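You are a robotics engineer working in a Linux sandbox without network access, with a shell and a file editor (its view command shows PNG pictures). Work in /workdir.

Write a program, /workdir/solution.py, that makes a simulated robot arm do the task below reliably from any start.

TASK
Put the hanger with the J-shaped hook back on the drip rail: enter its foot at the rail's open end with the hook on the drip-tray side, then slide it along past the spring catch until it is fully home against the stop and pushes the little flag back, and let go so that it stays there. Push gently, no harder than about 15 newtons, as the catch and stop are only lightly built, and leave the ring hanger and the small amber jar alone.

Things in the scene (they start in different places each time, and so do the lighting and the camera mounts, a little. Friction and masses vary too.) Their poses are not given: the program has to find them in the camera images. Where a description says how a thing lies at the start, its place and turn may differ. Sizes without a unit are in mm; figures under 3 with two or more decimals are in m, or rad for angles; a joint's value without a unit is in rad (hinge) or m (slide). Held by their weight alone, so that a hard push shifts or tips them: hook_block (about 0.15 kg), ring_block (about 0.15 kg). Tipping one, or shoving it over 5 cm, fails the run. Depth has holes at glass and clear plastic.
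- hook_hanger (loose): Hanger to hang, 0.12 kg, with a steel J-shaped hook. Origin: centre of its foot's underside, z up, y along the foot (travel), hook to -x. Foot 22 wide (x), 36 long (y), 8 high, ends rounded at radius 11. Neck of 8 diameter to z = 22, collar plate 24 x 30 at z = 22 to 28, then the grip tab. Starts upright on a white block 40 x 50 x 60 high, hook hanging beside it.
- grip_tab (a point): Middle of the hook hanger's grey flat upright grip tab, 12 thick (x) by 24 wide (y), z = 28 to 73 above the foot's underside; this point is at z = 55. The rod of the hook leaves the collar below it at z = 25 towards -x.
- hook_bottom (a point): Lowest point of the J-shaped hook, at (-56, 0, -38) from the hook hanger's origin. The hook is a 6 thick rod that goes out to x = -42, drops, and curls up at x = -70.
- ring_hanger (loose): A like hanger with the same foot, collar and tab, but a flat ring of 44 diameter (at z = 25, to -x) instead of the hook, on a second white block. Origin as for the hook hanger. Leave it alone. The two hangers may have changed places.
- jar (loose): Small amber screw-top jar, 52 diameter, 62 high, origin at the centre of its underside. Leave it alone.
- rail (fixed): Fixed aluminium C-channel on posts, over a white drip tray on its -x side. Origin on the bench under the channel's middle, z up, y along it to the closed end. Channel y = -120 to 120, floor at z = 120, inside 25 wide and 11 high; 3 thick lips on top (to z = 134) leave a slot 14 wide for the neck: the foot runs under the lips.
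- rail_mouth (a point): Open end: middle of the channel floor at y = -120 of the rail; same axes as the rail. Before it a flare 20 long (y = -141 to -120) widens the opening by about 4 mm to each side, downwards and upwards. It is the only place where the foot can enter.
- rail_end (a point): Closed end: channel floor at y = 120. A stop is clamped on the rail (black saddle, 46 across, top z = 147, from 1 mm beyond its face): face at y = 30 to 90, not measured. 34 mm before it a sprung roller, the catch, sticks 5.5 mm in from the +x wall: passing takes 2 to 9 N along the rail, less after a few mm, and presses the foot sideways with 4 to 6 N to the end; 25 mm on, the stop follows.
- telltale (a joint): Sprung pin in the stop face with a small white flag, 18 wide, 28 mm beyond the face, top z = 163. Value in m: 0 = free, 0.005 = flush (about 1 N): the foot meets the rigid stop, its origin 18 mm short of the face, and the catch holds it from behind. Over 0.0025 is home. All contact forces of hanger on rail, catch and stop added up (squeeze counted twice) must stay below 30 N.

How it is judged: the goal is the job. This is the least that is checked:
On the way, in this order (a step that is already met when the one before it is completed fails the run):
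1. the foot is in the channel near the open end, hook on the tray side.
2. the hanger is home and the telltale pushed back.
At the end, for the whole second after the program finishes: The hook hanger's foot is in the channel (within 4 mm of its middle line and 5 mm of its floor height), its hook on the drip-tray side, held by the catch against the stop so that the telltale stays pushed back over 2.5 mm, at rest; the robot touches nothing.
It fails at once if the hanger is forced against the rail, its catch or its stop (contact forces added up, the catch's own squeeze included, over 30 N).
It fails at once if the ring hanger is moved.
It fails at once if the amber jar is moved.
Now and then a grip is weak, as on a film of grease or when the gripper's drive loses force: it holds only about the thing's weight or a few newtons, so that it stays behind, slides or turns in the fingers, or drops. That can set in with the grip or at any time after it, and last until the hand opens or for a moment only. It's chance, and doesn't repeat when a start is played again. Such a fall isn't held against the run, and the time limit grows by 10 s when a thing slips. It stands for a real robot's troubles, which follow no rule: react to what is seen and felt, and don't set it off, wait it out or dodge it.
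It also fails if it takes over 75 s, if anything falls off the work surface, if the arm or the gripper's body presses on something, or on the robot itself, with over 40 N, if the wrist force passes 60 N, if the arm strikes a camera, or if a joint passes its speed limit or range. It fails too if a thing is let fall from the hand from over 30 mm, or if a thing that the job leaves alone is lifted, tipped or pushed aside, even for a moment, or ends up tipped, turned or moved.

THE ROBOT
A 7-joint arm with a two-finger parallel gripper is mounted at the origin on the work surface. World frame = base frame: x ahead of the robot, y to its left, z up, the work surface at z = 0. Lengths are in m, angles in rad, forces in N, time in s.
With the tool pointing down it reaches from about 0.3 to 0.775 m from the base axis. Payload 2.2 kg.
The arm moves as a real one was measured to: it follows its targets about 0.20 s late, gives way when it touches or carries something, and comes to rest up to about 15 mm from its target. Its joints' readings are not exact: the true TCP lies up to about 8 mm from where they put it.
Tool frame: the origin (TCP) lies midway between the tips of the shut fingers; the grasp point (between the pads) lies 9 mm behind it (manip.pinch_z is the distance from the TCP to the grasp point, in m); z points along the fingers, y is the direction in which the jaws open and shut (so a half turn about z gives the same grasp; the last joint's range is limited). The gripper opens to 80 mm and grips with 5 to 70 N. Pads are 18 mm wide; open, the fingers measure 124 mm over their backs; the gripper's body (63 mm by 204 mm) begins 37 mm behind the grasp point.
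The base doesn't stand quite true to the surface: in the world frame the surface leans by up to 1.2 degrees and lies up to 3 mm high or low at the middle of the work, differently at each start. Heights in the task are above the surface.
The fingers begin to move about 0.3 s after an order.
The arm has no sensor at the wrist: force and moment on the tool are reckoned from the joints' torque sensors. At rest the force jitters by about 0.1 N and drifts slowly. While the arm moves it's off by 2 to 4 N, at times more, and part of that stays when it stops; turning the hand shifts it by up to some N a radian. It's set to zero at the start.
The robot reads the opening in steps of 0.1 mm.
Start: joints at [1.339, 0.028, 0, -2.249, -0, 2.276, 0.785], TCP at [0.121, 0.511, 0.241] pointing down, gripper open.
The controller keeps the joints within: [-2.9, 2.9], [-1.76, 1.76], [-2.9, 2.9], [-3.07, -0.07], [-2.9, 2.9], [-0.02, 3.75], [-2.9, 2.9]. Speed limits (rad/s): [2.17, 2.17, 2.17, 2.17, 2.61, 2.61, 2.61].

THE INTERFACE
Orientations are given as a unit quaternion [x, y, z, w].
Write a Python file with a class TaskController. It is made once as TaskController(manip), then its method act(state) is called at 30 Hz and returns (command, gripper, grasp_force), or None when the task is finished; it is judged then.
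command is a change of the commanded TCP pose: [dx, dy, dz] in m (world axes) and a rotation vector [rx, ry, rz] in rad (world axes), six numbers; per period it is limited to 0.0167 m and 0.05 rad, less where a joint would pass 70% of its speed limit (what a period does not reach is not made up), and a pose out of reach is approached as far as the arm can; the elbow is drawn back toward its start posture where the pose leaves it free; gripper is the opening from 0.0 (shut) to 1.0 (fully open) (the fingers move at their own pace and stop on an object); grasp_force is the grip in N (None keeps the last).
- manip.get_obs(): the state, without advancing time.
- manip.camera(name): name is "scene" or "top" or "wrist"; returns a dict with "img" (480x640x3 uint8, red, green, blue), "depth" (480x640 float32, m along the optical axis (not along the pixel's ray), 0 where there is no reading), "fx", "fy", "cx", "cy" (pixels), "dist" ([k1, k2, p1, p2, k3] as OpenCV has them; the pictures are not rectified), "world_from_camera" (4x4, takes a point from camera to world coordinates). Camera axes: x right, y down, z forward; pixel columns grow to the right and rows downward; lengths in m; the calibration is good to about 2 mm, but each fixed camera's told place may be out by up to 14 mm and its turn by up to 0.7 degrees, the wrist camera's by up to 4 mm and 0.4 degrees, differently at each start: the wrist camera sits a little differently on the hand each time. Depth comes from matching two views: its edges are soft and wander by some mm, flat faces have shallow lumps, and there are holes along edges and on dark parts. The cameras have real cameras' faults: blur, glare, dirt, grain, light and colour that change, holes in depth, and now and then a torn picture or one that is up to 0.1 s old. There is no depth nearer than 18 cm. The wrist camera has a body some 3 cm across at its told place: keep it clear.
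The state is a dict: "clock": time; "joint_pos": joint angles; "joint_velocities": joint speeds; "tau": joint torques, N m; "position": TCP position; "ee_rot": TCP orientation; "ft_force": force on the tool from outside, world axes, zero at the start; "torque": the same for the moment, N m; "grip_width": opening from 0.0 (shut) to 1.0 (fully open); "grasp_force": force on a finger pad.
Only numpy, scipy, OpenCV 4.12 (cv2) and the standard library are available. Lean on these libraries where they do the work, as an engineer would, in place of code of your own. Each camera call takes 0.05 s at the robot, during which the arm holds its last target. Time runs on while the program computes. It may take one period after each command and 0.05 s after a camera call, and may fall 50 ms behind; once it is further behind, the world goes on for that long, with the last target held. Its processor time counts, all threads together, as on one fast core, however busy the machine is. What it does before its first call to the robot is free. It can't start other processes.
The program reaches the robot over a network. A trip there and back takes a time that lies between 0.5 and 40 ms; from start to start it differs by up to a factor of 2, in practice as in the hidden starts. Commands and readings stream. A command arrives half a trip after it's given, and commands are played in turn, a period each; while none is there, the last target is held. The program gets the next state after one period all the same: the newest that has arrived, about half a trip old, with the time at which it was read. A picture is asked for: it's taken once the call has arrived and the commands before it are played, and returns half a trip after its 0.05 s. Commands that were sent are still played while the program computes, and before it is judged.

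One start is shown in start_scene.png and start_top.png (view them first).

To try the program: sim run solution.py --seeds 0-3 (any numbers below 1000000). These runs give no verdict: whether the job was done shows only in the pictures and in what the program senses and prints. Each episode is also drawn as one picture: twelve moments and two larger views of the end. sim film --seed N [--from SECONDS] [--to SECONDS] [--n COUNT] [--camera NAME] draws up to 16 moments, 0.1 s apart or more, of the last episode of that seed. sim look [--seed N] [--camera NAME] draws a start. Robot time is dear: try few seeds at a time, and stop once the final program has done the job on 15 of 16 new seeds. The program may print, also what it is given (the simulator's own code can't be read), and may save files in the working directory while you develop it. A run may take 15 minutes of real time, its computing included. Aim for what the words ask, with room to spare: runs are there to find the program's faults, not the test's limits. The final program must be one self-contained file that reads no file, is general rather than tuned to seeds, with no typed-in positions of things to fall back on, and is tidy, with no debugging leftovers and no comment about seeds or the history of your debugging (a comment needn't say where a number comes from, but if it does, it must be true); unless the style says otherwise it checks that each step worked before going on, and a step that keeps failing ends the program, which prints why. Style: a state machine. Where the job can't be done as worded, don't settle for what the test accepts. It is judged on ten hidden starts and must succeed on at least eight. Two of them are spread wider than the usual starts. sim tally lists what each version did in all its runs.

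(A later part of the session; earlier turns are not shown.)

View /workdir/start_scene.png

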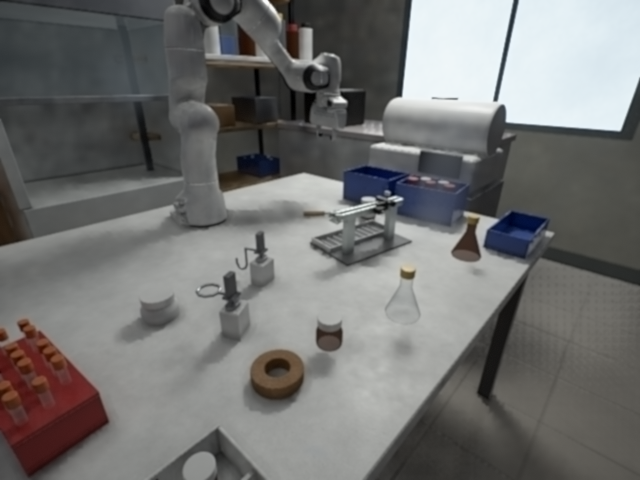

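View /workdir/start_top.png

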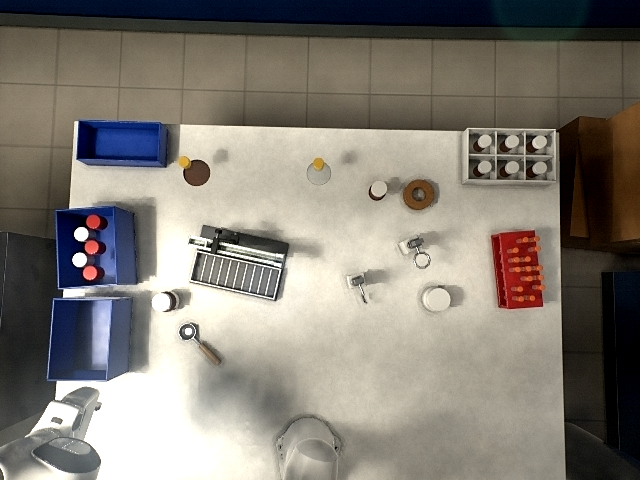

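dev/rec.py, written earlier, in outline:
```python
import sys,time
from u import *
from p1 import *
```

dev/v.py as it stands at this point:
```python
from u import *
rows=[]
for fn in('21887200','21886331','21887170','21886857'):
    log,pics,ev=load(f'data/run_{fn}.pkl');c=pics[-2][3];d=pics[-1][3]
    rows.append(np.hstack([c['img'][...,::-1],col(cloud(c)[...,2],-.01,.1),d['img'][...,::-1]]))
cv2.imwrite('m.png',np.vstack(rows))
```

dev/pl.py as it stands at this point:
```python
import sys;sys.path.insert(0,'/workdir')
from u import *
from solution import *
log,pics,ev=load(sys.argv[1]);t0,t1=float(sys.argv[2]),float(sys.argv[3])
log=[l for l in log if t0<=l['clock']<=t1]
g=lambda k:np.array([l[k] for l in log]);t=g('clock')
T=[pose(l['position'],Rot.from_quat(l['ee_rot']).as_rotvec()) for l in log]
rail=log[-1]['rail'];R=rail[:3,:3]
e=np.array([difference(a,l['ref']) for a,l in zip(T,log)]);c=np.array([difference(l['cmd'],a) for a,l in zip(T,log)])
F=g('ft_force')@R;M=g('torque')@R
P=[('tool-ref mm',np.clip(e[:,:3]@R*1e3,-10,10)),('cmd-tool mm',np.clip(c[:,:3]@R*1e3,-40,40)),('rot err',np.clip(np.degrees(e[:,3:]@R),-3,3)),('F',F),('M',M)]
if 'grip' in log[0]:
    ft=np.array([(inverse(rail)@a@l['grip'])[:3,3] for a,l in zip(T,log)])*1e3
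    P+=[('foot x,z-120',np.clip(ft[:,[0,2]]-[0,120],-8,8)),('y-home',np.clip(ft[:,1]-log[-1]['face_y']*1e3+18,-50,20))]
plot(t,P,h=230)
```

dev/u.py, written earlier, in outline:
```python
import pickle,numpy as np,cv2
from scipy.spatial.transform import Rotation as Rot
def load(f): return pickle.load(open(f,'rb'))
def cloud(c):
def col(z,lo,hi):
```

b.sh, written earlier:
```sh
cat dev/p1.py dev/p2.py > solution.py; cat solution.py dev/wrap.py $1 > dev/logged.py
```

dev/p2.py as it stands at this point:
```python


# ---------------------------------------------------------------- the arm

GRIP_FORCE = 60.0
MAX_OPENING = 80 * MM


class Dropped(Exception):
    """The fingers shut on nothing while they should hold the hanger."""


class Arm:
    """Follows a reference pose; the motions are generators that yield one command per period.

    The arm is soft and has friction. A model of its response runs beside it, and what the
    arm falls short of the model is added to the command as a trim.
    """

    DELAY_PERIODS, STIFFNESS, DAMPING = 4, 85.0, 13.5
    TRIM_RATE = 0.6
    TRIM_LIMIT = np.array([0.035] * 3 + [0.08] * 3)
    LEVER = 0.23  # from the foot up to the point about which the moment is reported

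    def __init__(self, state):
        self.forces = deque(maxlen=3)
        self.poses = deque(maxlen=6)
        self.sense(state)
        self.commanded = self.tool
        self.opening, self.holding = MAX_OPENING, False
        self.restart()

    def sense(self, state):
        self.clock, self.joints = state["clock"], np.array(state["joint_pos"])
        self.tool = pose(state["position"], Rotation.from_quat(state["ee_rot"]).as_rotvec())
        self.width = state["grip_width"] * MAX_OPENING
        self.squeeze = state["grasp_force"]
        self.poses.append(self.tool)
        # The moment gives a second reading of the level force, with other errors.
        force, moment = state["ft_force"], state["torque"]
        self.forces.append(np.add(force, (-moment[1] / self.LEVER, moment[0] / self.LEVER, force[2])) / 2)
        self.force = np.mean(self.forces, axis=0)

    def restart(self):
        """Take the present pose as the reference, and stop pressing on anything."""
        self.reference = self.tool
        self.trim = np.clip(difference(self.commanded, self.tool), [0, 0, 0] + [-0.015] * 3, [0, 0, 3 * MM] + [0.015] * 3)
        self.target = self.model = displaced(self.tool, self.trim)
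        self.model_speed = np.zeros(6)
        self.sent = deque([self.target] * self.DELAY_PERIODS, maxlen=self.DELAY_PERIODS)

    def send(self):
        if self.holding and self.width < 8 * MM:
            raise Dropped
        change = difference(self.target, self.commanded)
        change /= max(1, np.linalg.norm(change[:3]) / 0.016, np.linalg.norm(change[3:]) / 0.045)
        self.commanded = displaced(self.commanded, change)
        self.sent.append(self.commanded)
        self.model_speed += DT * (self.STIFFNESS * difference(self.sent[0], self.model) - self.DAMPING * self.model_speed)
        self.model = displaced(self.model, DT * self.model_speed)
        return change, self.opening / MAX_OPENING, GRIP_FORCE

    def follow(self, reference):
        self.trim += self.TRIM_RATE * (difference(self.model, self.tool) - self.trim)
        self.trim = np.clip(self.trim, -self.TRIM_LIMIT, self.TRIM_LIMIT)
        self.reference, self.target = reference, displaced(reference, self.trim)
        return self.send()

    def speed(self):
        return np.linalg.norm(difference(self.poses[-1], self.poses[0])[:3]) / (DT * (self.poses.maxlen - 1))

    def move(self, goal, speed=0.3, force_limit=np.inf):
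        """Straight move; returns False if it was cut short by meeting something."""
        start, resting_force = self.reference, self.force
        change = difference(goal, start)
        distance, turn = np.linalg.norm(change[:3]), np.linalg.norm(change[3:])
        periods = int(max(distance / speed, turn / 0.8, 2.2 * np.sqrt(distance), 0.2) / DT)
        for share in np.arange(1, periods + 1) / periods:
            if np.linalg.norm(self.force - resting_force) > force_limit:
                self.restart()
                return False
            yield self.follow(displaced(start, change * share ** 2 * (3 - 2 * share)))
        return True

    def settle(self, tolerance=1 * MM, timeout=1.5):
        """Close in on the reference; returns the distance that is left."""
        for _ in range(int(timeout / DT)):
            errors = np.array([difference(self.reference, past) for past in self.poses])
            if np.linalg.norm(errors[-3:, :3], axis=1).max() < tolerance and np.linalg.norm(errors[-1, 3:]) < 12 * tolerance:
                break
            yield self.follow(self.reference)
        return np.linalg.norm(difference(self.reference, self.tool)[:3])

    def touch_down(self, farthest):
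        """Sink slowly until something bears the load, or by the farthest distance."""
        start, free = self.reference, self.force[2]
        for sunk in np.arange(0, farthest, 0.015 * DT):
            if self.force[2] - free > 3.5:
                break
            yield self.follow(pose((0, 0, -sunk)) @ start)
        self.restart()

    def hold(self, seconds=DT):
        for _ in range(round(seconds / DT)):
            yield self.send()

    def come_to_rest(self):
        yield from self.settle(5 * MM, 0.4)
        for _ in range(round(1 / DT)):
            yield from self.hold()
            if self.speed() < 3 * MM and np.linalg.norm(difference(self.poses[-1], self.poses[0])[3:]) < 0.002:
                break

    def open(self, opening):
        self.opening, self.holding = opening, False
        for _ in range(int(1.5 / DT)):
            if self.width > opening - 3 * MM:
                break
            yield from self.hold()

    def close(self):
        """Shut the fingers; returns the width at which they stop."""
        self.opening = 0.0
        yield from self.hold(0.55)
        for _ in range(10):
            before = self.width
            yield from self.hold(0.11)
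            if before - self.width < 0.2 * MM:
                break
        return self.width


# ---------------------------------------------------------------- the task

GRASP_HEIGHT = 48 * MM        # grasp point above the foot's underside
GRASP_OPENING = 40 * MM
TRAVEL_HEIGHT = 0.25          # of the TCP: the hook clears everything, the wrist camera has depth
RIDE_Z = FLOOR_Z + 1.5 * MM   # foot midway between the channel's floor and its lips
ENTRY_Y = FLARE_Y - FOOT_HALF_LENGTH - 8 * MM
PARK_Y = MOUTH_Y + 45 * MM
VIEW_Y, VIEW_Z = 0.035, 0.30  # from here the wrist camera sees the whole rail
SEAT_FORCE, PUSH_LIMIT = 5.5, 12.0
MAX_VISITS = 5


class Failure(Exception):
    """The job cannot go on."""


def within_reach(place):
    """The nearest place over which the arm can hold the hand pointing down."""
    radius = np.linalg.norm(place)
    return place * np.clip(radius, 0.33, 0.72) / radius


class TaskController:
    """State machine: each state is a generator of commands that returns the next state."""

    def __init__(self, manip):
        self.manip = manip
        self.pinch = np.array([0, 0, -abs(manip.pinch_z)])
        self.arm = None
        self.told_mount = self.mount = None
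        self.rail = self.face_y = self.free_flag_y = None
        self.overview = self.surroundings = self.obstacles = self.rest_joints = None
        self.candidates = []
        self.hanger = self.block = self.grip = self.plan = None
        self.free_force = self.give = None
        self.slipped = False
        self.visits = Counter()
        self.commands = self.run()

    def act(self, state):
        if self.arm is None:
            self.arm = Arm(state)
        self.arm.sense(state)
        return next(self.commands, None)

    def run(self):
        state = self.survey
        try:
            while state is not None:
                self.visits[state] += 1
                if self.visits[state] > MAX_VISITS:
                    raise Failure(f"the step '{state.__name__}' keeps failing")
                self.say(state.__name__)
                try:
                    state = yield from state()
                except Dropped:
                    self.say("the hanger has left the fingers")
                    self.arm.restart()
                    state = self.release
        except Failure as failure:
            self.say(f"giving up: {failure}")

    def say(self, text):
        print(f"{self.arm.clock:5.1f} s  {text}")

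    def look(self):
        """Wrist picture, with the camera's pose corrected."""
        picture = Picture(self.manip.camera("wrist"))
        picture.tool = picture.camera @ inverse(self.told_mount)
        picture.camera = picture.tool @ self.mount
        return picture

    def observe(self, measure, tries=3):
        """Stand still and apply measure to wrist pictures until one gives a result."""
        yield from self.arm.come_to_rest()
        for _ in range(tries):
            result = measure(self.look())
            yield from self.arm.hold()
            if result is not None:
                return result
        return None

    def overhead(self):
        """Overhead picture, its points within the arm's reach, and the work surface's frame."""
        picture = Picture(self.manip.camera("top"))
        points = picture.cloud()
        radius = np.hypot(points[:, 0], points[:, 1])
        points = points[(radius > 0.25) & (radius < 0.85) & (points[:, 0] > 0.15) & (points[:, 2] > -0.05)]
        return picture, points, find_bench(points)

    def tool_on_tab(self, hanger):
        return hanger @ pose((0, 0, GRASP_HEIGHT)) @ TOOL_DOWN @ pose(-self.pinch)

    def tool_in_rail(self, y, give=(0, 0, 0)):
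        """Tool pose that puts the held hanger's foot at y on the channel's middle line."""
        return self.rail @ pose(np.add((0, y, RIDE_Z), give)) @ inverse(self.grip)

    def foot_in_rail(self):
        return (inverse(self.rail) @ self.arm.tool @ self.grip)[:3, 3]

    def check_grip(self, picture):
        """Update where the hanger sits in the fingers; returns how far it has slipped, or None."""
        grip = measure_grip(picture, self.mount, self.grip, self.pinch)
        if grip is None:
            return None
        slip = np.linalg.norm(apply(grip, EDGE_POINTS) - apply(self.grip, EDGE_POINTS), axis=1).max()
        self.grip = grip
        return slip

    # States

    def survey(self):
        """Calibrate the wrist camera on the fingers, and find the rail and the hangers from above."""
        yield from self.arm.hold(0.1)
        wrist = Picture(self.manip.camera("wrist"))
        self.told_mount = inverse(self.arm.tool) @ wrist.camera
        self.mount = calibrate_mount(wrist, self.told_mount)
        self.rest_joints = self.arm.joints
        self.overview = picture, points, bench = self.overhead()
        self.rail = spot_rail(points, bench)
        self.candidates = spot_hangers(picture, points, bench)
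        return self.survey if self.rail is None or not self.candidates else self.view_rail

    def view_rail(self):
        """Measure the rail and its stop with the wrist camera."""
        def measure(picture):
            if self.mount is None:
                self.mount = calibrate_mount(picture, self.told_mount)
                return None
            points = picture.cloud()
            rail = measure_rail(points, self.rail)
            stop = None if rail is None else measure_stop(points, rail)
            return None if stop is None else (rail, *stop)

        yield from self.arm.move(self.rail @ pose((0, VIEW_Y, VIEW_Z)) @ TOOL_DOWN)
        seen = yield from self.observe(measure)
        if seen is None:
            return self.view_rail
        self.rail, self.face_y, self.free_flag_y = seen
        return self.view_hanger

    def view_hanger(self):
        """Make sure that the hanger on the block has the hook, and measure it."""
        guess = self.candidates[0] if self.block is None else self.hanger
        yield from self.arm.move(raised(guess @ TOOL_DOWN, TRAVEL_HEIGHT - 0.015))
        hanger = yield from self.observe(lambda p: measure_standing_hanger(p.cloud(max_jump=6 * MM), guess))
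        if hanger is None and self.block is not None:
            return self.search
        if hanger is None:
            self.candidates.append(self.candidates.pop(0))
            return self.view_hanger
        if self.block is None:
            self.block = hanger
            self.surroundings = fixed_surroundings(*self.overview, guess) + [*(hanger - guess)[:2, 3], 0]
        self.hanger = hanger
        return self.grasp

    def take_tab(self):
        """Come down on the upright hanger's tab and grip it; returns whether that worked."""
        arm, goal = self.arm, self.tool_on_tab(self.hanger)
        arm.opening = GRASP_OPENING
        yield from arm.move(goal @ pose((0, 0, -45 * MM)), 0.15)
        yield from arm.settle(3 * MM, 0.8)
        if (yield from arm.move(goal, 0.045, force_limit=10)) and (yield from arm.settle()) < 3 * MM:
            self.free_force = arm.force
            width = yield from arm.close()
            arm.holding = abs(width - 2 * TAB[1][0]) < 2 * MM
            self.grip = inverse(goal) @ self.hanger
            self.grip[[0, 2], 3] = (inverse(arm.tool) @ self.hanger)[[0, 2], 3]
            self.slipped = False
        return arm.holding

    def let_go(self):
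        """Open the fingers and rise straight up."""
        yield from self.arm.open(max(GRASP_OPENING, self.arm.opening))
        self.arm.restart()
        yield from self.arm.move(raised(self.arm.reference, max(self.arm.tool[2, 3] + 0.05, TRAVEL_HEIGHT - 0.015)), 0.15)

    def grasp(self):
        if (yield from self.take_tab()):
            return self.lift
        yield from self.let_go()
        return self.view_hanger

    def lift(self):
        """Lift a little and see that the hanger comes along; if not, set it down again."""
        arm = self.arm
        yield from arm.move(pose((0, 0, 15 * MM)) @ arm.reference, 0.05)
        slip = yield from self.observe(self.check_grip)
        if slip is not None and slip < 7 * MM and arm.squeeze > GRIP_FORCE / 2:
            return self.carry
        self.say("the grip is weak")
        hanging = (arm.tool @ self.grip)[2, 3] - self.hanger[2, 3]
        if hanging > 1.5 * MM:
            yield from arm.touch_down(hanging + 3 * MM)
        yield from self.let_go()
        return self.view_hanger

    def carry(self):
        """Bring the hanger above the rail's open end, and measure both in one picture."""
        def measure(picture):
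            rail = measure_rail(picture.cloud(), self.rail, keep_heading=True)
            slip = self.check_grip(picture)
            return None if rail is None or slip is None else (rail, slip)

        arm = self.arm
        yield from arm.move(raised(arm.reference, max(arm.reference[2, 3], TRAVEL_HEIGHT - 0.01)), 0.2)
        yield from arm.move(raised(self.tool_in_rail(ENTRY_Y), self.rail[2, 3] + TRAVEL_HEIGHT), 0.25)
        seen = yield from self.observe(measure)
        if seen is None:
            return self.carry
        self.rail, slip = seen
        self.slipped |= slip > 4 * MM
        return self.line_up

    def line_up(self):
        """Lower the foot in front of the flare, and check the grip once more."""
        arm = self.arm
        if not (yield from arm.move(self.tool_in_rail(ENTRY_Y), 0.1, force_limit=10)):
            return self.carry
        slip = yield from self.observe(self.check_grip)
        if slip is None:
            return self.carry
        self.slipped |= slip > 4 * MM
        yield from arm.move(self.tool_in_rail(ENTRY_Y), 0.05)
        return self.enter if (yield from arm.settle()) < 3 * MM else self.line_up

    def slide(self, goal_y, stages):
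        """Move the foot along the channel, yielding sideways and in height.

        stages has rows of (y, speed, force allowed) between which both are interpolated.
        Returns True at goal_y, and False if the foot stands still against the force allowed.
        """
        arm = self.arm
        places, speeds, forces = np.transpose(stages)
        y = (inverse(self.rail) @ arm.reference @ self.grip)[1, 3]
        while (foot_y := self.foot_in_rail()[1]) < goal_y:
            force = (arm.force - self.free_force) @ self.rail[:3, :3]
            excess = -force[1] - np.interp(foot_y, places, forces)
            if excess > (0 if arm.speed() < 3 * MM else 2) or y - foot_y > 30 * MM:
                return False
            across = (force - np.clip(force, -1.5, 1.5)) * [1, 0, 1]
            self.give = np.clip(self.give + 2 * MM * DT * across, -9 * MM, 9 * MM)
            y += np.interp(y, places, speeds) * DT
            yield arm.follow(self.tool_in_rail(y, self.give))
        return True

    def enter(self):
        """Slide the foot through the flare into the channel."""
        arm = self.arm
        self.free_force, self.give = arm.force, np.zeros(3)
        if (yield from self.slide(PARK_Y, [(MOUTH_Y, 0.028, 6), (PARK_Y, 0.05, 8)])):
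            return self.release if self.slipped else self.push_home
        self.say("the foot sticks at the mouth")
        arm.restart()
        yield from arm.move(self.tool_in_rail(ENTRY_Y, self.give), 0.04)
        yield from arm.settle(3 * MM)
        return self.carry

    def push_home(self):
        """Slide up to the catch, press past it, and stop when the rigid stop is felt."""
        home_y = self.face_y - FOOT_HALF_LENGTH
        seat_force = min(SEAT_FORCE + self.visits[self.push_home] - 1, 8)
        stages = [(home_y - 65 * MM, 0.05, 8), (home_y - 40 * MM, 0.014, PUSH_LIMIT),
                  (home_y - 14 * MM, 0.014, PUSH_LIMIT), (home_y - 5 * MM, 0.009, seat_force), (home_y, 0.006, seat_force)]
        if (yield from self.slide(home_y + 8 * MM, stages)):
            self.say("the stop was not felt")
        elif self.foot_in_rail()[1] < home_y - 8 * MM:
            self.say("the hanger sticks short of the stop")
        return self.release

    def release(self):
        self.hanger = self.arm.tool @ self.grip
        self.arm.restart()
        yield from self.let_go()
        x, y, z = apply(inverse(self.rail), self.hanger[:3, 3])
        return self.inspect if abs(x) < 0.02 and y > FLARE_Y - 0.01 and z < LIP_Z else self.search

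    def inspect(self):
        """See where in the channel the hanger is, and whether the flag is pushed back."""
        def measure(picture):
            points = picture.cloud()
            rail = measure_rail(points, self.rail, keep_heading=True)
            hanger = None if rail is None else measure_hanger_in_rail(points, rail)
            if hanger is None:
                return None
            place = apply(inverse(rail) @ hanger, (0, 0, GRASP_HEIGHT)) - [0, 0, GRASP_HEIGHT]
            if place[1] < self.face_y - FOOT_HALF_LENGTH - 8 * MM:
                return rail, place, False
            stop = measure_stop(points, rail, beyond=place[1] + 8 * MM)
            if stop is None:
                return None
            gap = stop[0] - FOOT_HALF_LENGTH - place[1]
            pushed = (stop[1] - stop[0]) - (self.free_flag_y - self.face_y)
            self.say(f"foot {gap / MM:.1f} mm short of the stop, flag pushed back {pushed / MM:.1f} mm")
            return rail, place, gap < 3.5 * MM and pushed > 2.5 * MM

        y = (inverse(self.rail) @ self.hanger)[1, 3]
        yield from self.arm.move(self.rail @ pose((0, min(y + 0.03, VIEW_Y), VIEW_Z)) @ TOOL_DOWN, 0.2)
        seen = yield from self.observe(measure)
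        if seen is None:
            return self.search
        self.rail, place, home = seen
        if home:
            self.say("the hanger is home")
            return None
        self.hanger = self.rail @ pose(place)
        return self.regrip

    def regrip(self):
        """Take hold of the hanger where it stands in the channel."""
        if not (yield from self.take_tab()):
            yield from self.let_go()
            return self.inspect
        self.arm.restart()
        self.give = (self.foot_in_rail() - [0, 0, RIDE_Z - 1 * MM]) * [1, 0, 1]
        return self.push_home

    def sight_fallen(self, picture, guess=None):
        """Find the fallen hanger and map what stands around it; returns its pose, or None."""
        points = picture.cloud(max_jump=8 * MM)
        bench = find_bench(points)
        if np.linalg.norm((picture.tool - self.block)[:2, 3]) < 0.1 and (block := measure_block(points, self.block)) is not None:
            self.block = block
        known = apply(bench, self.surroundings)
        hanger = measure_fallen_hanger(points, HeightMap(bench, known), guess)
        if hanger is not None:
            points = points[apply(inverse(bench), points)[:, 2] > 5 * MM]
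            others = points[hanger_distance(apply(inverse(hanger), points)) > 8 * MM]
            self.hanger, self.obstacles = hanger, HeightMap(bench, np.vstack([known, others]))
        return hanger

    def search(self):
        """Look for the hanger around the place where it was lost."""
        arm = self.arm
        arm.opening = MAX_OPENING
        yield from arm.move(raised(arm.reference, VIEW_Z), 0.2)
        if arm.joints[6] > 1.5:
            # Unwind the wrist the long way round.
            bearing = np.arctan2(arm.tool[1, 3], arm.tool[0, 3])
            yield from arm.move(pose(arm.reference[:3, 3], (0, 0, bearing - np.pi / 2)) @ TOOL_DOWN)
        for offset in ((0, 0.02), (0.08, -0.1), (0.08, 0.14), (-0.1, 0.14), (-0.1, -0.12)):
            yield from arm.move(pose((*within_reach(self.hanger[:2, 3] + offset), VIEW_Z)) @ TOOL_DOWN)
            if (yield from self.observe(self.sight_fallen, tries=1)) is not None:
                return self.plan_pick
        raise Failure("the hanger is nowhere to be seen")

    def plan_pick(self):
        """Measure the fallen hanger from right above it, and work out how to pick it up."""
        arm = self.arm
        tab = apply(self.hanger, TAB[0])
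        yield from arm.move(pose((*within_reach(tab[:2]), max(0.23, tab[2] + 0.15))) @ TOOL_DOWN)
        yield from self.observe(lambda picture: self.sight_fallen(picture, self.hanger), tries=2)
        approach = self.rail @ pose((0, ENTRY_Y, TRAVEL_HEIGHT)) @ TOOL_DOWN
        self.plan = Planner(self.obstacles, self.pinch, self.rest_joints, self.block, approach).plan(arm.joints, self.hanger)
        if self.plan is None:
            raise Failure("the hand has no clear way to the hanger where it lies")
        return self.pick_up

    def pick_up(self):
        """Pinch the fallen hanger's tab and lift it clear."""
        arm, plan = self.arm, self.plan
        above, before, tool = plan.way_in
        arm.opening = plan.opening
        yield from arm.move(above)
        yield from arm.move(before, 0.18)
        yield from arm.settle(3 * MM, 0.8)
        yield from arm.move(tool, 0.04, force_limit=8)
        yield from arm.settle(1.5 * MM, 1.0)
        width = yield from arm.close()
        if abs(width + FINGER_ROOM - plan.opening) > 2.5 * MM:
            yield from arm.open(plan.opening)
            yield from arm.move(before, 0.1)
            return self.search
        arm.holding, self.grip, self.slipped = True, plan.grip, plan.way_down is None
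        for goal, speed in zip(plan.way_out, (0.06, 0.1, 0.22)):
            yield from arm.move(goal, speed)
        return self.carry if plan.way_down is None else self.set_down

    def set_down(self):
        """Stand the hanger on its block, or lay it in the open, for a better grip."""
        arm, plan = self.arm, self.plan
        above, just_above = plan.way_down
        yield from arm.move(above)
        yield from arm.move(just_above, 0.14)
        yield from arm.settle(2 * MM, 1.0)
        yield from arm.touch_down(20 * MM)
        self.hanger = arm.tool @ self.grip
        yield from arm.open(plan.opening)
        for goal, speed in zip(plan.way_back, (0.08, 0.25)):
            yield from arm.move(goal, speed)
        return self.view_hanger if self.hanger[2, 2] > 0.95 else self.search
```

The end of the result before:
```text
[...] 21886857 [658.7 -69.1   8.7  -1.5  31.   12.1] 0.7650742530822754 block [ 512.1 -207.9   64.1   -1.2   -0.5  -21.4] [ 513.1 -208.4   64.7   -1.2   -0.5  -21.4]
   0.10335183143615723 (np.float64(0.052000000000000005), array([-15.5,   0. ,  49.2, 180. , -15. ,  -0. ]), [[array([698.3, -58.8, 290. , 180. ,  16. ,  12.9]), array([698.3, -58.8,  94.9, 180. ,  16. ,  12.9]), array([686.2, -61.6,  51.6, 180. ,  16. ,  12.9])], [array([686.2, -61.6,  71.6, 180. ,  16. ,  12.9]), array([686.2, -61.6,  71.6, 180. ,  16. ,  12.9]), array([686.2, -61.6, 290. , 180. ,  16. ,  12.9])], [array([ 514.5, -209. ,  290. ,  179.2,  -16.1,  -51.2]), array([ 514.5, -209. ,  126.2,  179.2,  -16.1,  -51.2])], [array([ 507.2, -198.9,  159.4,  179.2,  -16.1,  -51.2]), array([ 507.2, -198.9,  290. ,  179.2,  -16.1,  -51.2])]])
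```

```bash
cd /workdir; python3 - <<'E'
s=open('dev/p2.py').read()
s=s.replace("        self.slipped = False\n        self.visits","        self.visits").replace("            self.slipped = False\n","")
s=s.replace("        self.slipped |= slip > 4 * MM\n","")
s=s.replace("arm.holding, self.grip, self.slipped = True, plan.grip, plan.way_down is None","arm.holding, self.grip = True, plan.grip")
s=s.replace("return self.release if self.slipped else self.push_home","return self.push_home if self.grip_is_square() else self.release")
s=s.replace("""            slip = self.check_grip(picture)
            return None if rail is None or slip is None else (rail, slip)
""","""            return None if self.check_grip(picture) is None else rail
""").replace("""        seen = yield from self.observe(measure)
        if seen is None:
            return self.carry
        self.rail, slip = seen
""","""        rail = yield from self.observe(measure)
        if rail is None:
            return self.carry
        self.rail = rail
""").replace("""        slip = yield from self.observe(self.check_grip)
        if slip is None:
            return self.carry
""","""        if (yield from self.observe(self.check_grip)) is None:
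            return self.carry
""")
s=s.replace("    def check_grip",'''    def grip_is_square(self):
        """Whether the hanger sits in the fingers as it should for the push past the catch."""
        error = difference(self.grip, inverse(self.tool_on_tab(np.eye(4))))
        return abs(error[0]) < 8 * MM and abs(error[2]) < 5 * MM and abs(error[4]) < 0.07

    def check_grip''')
s=s.replace('"""Slide the foot through the flare into the channel."""','"""Slide the foot through the flare into the channel, where a poor grip can safely be renewed."""')
open('dev/p2.py','w').write(s)
E
sh dev/b.sh dev/drop.py; sim run dev/logged.py --seeds 6-9 | cut -c1-150
```

```text
seed 6: ran (65.27 s, 1.97 s of it while the program computed)
  peaks (forces smoothed over 0.04 s; joint_speed as a share of its limit): {'wrist_N': 6.14, 'joint_speed': 0.46}
  printed:
      0.0 s  survey
      0.1 s  view_rail
      3.6 s  view_hanger
      7.0 s  grasp
     10.2 s  lift
     11.4 s  carry
    inject at 15.046598330984125
     14.6 s  line_up
     16.1 s  the hanger has left the fingers
     16.1 s  release
     17.4 s  search
     22.1 s  plan_pick
     23.6 s  pick_up
     32.1 s  set_down
     38.4 s  view_hanger
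     41.1 s  grasp
     44.3 s  lift
     45.5 s  carry
     48.8 s  line_up
     51.1 s  enter
     54.2 s  push_home
     61.2 s  release
     62.3 s  inspect
     63.7 s  foot 0.6 mm short of the stop, flag pushed back 3.9 mm
     63.9 s  the hanger is home
    /workdir/data/run_21927657.pkl
seed 7: ran (69.89 s, 1.31 s of it while the program computed)
  peaks (forces smoothed over 0.04 s; joint_speed as a share of its limit): {'wrist_N': 6.18, 'joint_speed': 0.72}
  printed:
      0.0 s  survey
      0.1 s  view_rail
      3.5 s  view_hanger
      6.3 s  grasp
     10.4 s  lift
     11.6 s  the grip is weak
     14.5 s  view_hanger
     15.6 s  grasp
     20.3 s  lift
     21.4 s  carry
    inject at 21.912966868486674
     22.8 s  the hanger has left the fingers
     22.8 s  release
     24.1 s  search
     26.4 s  plan_pick
     29.2 s  pick_up
     35.8 s  set_down
     43.4 s  view_hanger
     45.5 s  grasp
     50.2 s  lift
     51.3 s  carry
     54.9 s  line_up
     57.1 s  enter
     60.2 s  push_home
     65.9 s  release
     67.1 s  inspect
     68.4 s  foot 1.0 mm short of the stop, flag pushed back 4.9 mm
     68.5 s  the hanger is home
    /workdir/data/run_21928177.pkl
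seed 8: ran (21.46 s, 0.8 s of it while the program computed)
  peaks (forces smoothed over 0.04 s; joint_speed as a share of its limit): {'wrist_N': 2.52, 'joint_speed': 0.44}
  printed:
      0.0 s  survey
      0.1 s  view_rail
      3.6 s  view_hanger
      6.4 s  grasp
     10.2 s  lift
     11.3 s  carry
    inject at 14.444146166091505
     15.4 s  carry
     15.4 s  the hanger has left the fingers
     15.4 s  release
     16.6 s  search
     18.4 s  plan_pick
     20.1 s  giving up: the hand has no clear way to the hanger where it lies
    /workdir/data/run_21917573.pkl
seed 9: ran (60.31 s, 0.88 s of it while the program computed)
  peaks (forces smoothed over 0.04 s; joint_speed as a share of its limit): {'wrist_N': 7.03, 'joint_speed': 0.7}
  printed:
      0.0 s  survey
      0.1 s  view_rail
      3.9 s  view_hanger
      6.6 s  grasp
     10.3 s  lift
     11.5 s  carry
    inject at 14.240015120775206
     14.2 s  line_up
     15.2 s  the hanger has left the fingers
     15.2 s  release
     16.5 s  search
     18.5 s  plan_pick
     20.2 s  pick_up
     28.0 s  set_down
     33.9 s  view_hanger
     36.6 s  grasp
     40.3 s  lift
     41.5 s  carry
     44.4 s  line_up
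     47.0 s  enter
     50.1 s  push_home
     56.4 s  release
     57.6 s  inspect
     58.7 s  foot -0.3 mm short of the stop, flag pushed back 5.9 mm
     59.0 s  the hanger is home
    /workdir/data/run_21926335.pkl
seed 6 drawn, picture: /workdir/pics/film_23_6.png
seed 7 drawn, picture: /workdir/pics/film_23_7.png
seed 8 drawn, picture: /workdir/pics/film_23_8.png
seed 9 drawn, picture: /workdir/pics/film_23_9.png
4 run
```

```bash
cd /workdir; sim film --seed 7 --from 22 --to 45 --n 16; cat > dev/v.py <<'E'
from rec import *
log,pics,L,p,sur,h0=setup('21917573',-1)
pts=p.cloud(8*MM);b=find_bench(pts);h=L['hanger'];print(f(h))
oth=pts[hanger_distance(apply(inverse(h),pts))>8*MM]
obs=HeightMap(b,np.vstack([apply(b,sur),oth]));q=log[-1]['joint_pos']
P=Planner(obs,L['pinch'],log[0]['joint_pos'],h0,raised(L['rail']@pose((0,-.167,0))@TOOL_DOWN,.25))
for lean,su,op,grip,tool in P.grasps(h):
    hand=hand_points(op);bl=obs.blocked(apply(tool,hand))
    wi=P.way_in(h,op,tool);wo=wi and P.way_out(op,grip,tool)
    print(round(np.degrees(lean)),op,f(tool),bl.sum(),(hand[bl][:1]*1e3).round(),bool(wi),bool(wo),wo and P.joints_after(q,wi+wo))
a=p.image[...,::-1].copy()
for u in p.project(apply(inverse(p.camera)@h,HANGER_POINTS)): cv2.circle(a,tuple(np.int32(u+.5)),0,(0,0,255),-1)
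cv2.imwrite('m.png',np.hstack([a,cv2.resize(col(obs.heights[::-1,::-1],0,.15)[20:140,120:280],None,fx=4,fy=4,interpolation=0)]))
E
python3 dev/v.py
```

View /workdir/m.png

```text
picture: /workdir/pics/part_0_7.png
[697.2 125.4   7.7   1.9  30.  -62. ]
0 0.04 [ 705.6  106.6   43.4 -150.    -1.7   27. ] 51 [[ 38.  54. -51.]] False False None
0 0.04 [ 707.7  102.    52.1 -150.    -1.7   27. ] 46 [[ 27.  54. -40.]] False False None
0 0.04 [ 705.6  106.6   43.4  150.     1.7 -153. ] 51 [[ -38. -109.  -83.]] False False None
0 0.04 [ 707.7  102.    52.1  150.     1.7 -153. ] 46 [[ -38. -109.  -72.]] False False None
0 0.052000000000000005 [705.4 106.5  43.4 180.  -30.  117. ] 9 [[  38. -109.  -51.]] False False None
0 0.052000000000000005 [707.5 101.9  52.1 180.  -30.  117. ] 4 [[  38. -109.  -40.]] False False None
0 0.052000000000000005 [ 705.4  106.5   43.4 -180.    30.   -63. ] 17 [[  38.  -65. -104.]] False False None
0 0.052000000000000005 [ 707.5  101.9   52.1 -180.    30.   -63. ] 6 [[ 38. -65. -94.]] False False None
15 0.04 [ 707.7  107.5   43.7 -148.9  -14.6   19.3] 28 [[ 38.  54. -40.]] False False None
15 0.04 [ 709.8  102.9   52.4 -148.9  -14.6   19.3] 21 [[ 27.  65. -40.]] False False None
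15 0.04 [ 703.7  105.4   43.6  149.4  -11.3 -145.4] 88 [[ -38. -109.  -94.]] False False None
15 0.04 [ 705.7  100.8   52.3  149.4  -11.3 -145.4] 81 [[ -38. -109.  -83.]] False False None
15 0.052000000000000005 [704.6 108.1  44.8 180.  -45.  117. ] 24 [[ 38. -98. -40.]] False False None
15 0.052000000000000005 [706.6 103.5  53.5 180.  -45.  117. ] 20 [[ -38.   44. -115.]] False False None
15 0.052000000000000005 [706.4 104.6  42.5 180.   15.  -63. ] 21 [[-38.  87. -72.]] False False None
15 0.052000000000000005 [708.4 100.   51.2 180.   15.  -63. ] 14 [[-38.  87. -61.]] False False None
15 0.04 [ 703.7  105.4   43.6 -149.4   11.3   34.6] 88 [[  27.   44. -115.]] False False None
15 0.04 [ 705.7  100.8   52.3 -149.4   11.3   34.6] 81 [[  38.   44. -115.]] False False None
15 0.04 [ 707.7  107.5   43.7  148.9   14.6 -160.7] 28 [[ -38. -109.  -72.]] False False None
15 0.04 [ 709.8  102.9   52.4  148.9   14.6 -160.7] 21 [[ -38. -109.  -61.]] False False None
15 0.052000000000000005 [706.4 104.6  42.5 180.  -15.  117. ] 21 [[  27. -109.  -72.]] False False None
15 0.052000000000000005 [708.4 100.   51.2 180.  -15.  117. ] 14 [[  27. -109.  -51.]] False False None
15 0.052000000000000005 [704.6 108.1  44.8 180.   45.  -63. ] 54 [[  16.  -76. -115.]] False False None
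15 0.052000000000000005 [706.6 103.5  53.5 180.   45.  -63. ] 43 [[  27.  -76. -115.]] False False None
30 0.04 [ 709.8  108.    44.6 -145.8  -27.3   10.7] 16 [[ 38.  65. -40.]] False False None
30 0.04 [ 711.8  103.5   53.2 -145.8  -27.3   10.7] 11 [[ 27.  76. -40.]] False False None
30 0.04 [ 701.9  104.    44.3  146.8  -24.  -137.1] 99 [[ -38. -109.  -94.]] False False None
30 0.04 [ 704.    99.5   53.   146.8  -24.  -137.1] 94 [[ -38. -109.  -94.]] False False None
30 0.052000000000000005 [707.4 102.6  42.2 180.   -0.  -63. ] 35 [[-38.  87. -94.]] False False None
30 0.052000000000000005 [709.5  98.   50.9 180.   -0.  -63. ] 26 [[-38.  87. -83.]] False False None
30 0.04 [ 701.9  104.    44.3 -146.8   24.    42.9] 99 [[   5.   44. -115.]] False False None
30 0.04 [ 704.    99.5   53.  -146.8   24.    42.9] 94 [[   5.   44. -115.]] False False None
30 0.04 [ 709.8  108.    44.6  145.8   27.3 -169.3] 17 [[ -38. -109.  -51.]] False False None
30 0.04 [ 711.8  103.5   53.2  145.8   27.3 -169.3] 11 [[ -38. -109.  -51.]] False False None
30 0.052000000000000005 [707.4 102.6  42.2 180.    0.  117. ] 35 [[  16. -109.  -94.]] False False None
30 0.052000000000000005 [709.5  98.   50.9 180.    0.  117. ] 26 [[  16. -109.  -61.]] False False None
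45 0.04 [ 700.6  102.6   45.5  141.7  -36.3 -127. ] 105 [[ -38. -109. -104.]] False False None
45 0.04 [ 702.7   98.    54.1  141.7  -36.3 -127. ] 103 [[ -38. -109.  -83.]] False False None
45 0.052000000000000005 [708.5 100.5  42.5 180.  -15.  -63. ] 48 [[ -38.   87. -104.]] False False None
45 0.052000000000000005 [710.5  96.   51.2 180.  -15.  -63. ] 37 [[-38.  87. -94.]] False False None
45 0.04 [ 700.6  102.6   45.5 -141.7   36.3   53. ] 105 [[ -27.   44. -115.]] False False None
45 0.04 [ 702.7   98.    54.1 -141.7   36.3   53. ] 103 [[ -27.   44. -115.]] False False None
45 0.052000000000000005 [708.5 100.5  42.5 180.   15.  117. ] 48 [[  -5. -109.  -94.]] False False None
45 0.052000000000000005 [710.5  96.   51.2 180.   15.  117. ] 37 [[   5. -109.  -83.]] False False None
60 0.052000000000000005 [709.4  98.6  43.4 180.  -30.  -63. ] 76 [[ -38.   76. -115.]] False False None
60 0.052000000000000005 [711.5  94.1  52.1 180.  -30.  -63. ] 59 [[ -38.   76. -115.]] False False None
60 0.052000000000000005 [709.4  98.6  43.4 180.   30.  117. ] 76 [[ -27. -109.  -94.]] False False None
60 0.052000000000000005 [711.5  94.1  52.1 180.   30.  117. ] 59 [[ -16. -109.  -83.]] False False None
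75 0.052000000000000005 [ 710.2   97.    44.8 -180.   -45.   -63. ] 104 [[ -38.   76. -115.]] False False None
75 0.052000000000000005 [ 712.3   92.4   53.5 -180.   -45.   -63. ] 87 [[ -38.   76. -115.]] False False None
75 0.052000000000000005 [710.2  97.   44.8 180.   45.  117. ] 104 [[ -38. -109.  -83.]] False False None
75 0.052000000000000005 [712.3  92.4  53.5 180.   45.  117. ] 87 [[ -38. -109.  -83.]] False False None
```

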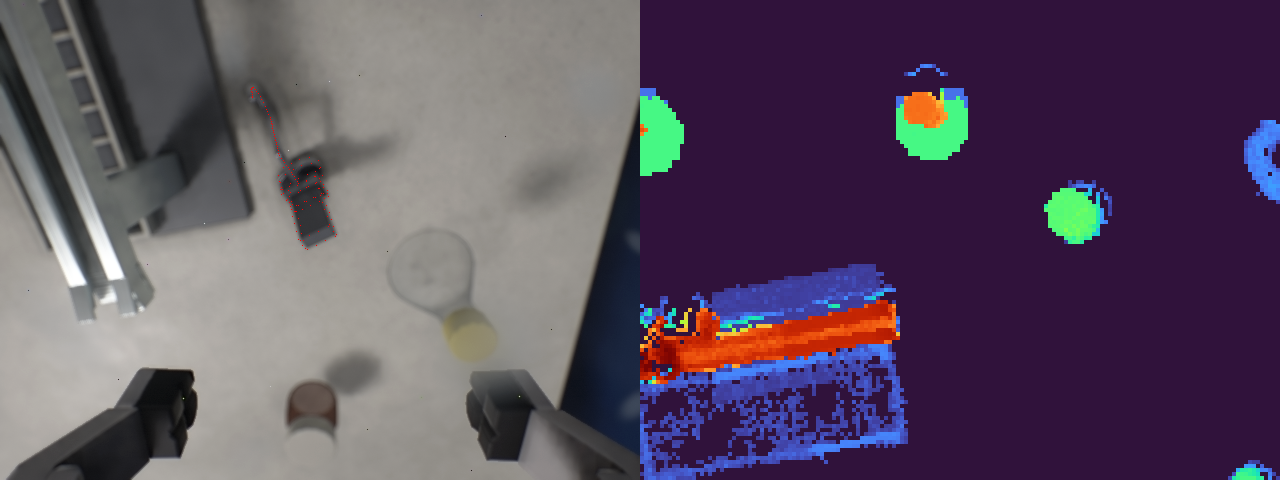

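View /workdir/pics/part_0_7.png

```bash
cd /workdir; python3 dev/pl.py data/run_21928177.pkl 26 52; python3 - <<'E'
import sys;sys.path.insert(0,'dev')
from u import *
for fn in('21928177','21926335'):
    log,pics,ev=load(f'data/run_{fn}.pkl');v=np.array([l['joint_velocities'] for l in log])/[2.17,2.17,2.17,2.17,2.61,2.61,2.61]
    i,j=np.unravel_index(np.argmax(abs(v)),v.shape);print(log[i]['clock'],log[i]['name'],j,v[i],log[i]['joint_pos'])
    print([ (round(l['clock'],1),round(l['grasp_force'])) for l in log if l['name']=='lift'][::8])
E
```

View /workdir/m.png

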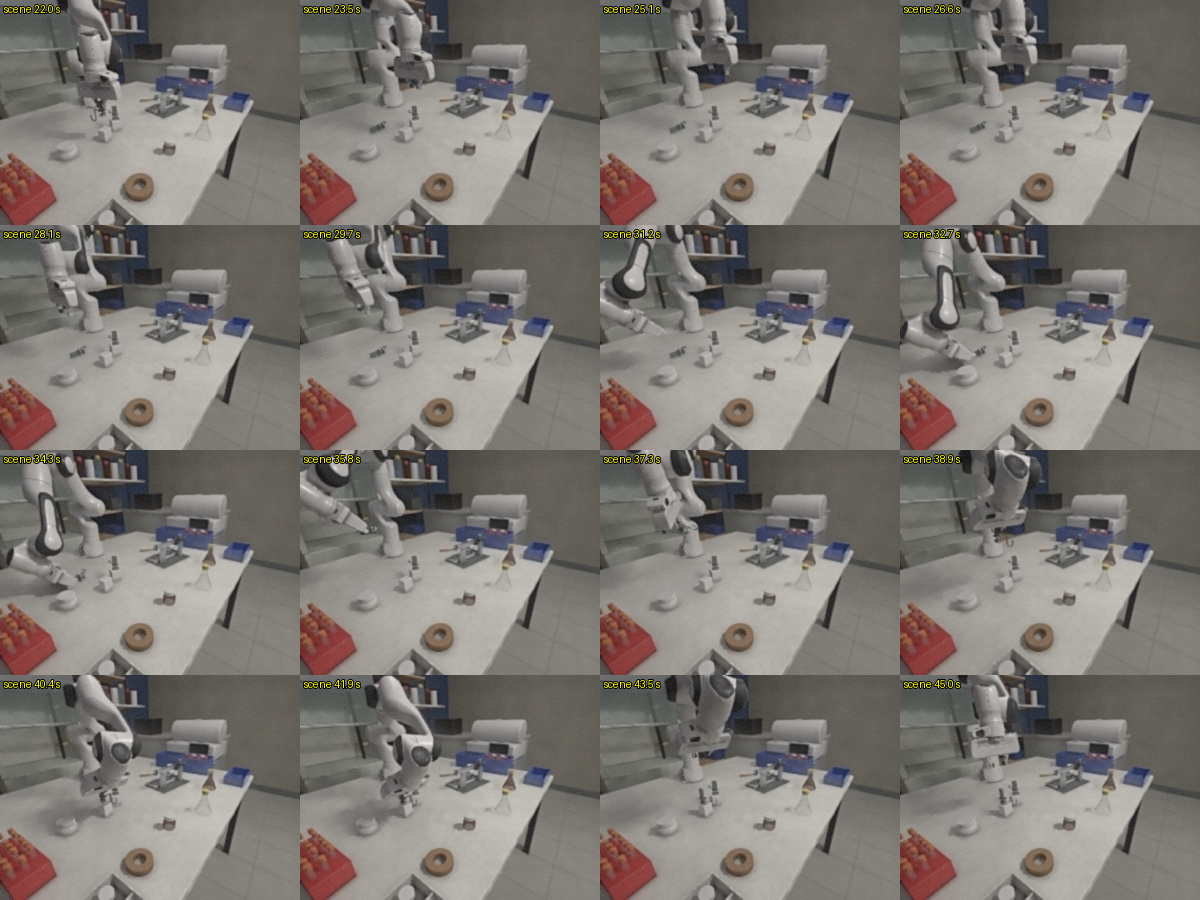

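```text
44.4 view_hanger 3 [ 0.0001 -0.2048  0.0004 -0.7205  0.1006  0.4256 -0.055 ] [-0.4078  0.1001 -0.0705 -2.0366 -0.0055  2.0922  0.4904]
[(10.4, 60), (10.7, 21), (11.0, 21), (11.2, 21), (11.6, 21), (11.8, 21), (12.1, 21), (12.4, 21), (12.7, 21), (12.9, 21), (13.2, 21), (13.4, 0), (13.7, 0), (14.0, 0), (14.2, 0), (20.4, 60), (20.6, 60), (20.9, 60), (21.2, 60), (50.3, 60), (50.5, 60), (50.8, 60), (51.1, 60)]
29.0333 set_down 3 [-0.0584 -0.2711 -0.0254 -0.6976 -0.1359  0.3208  0.3964] [-0.1385  0.0835 -0.1484 -2.0075 -0.1113  2.1873  1.1634]
[(10.3, 60), (10.6, 60), (10.9, 60), (11.1, 60), (11.4, 60), (40.5, 60), (40.8, 60), (41.1, 60), (41.3, 60)]
```

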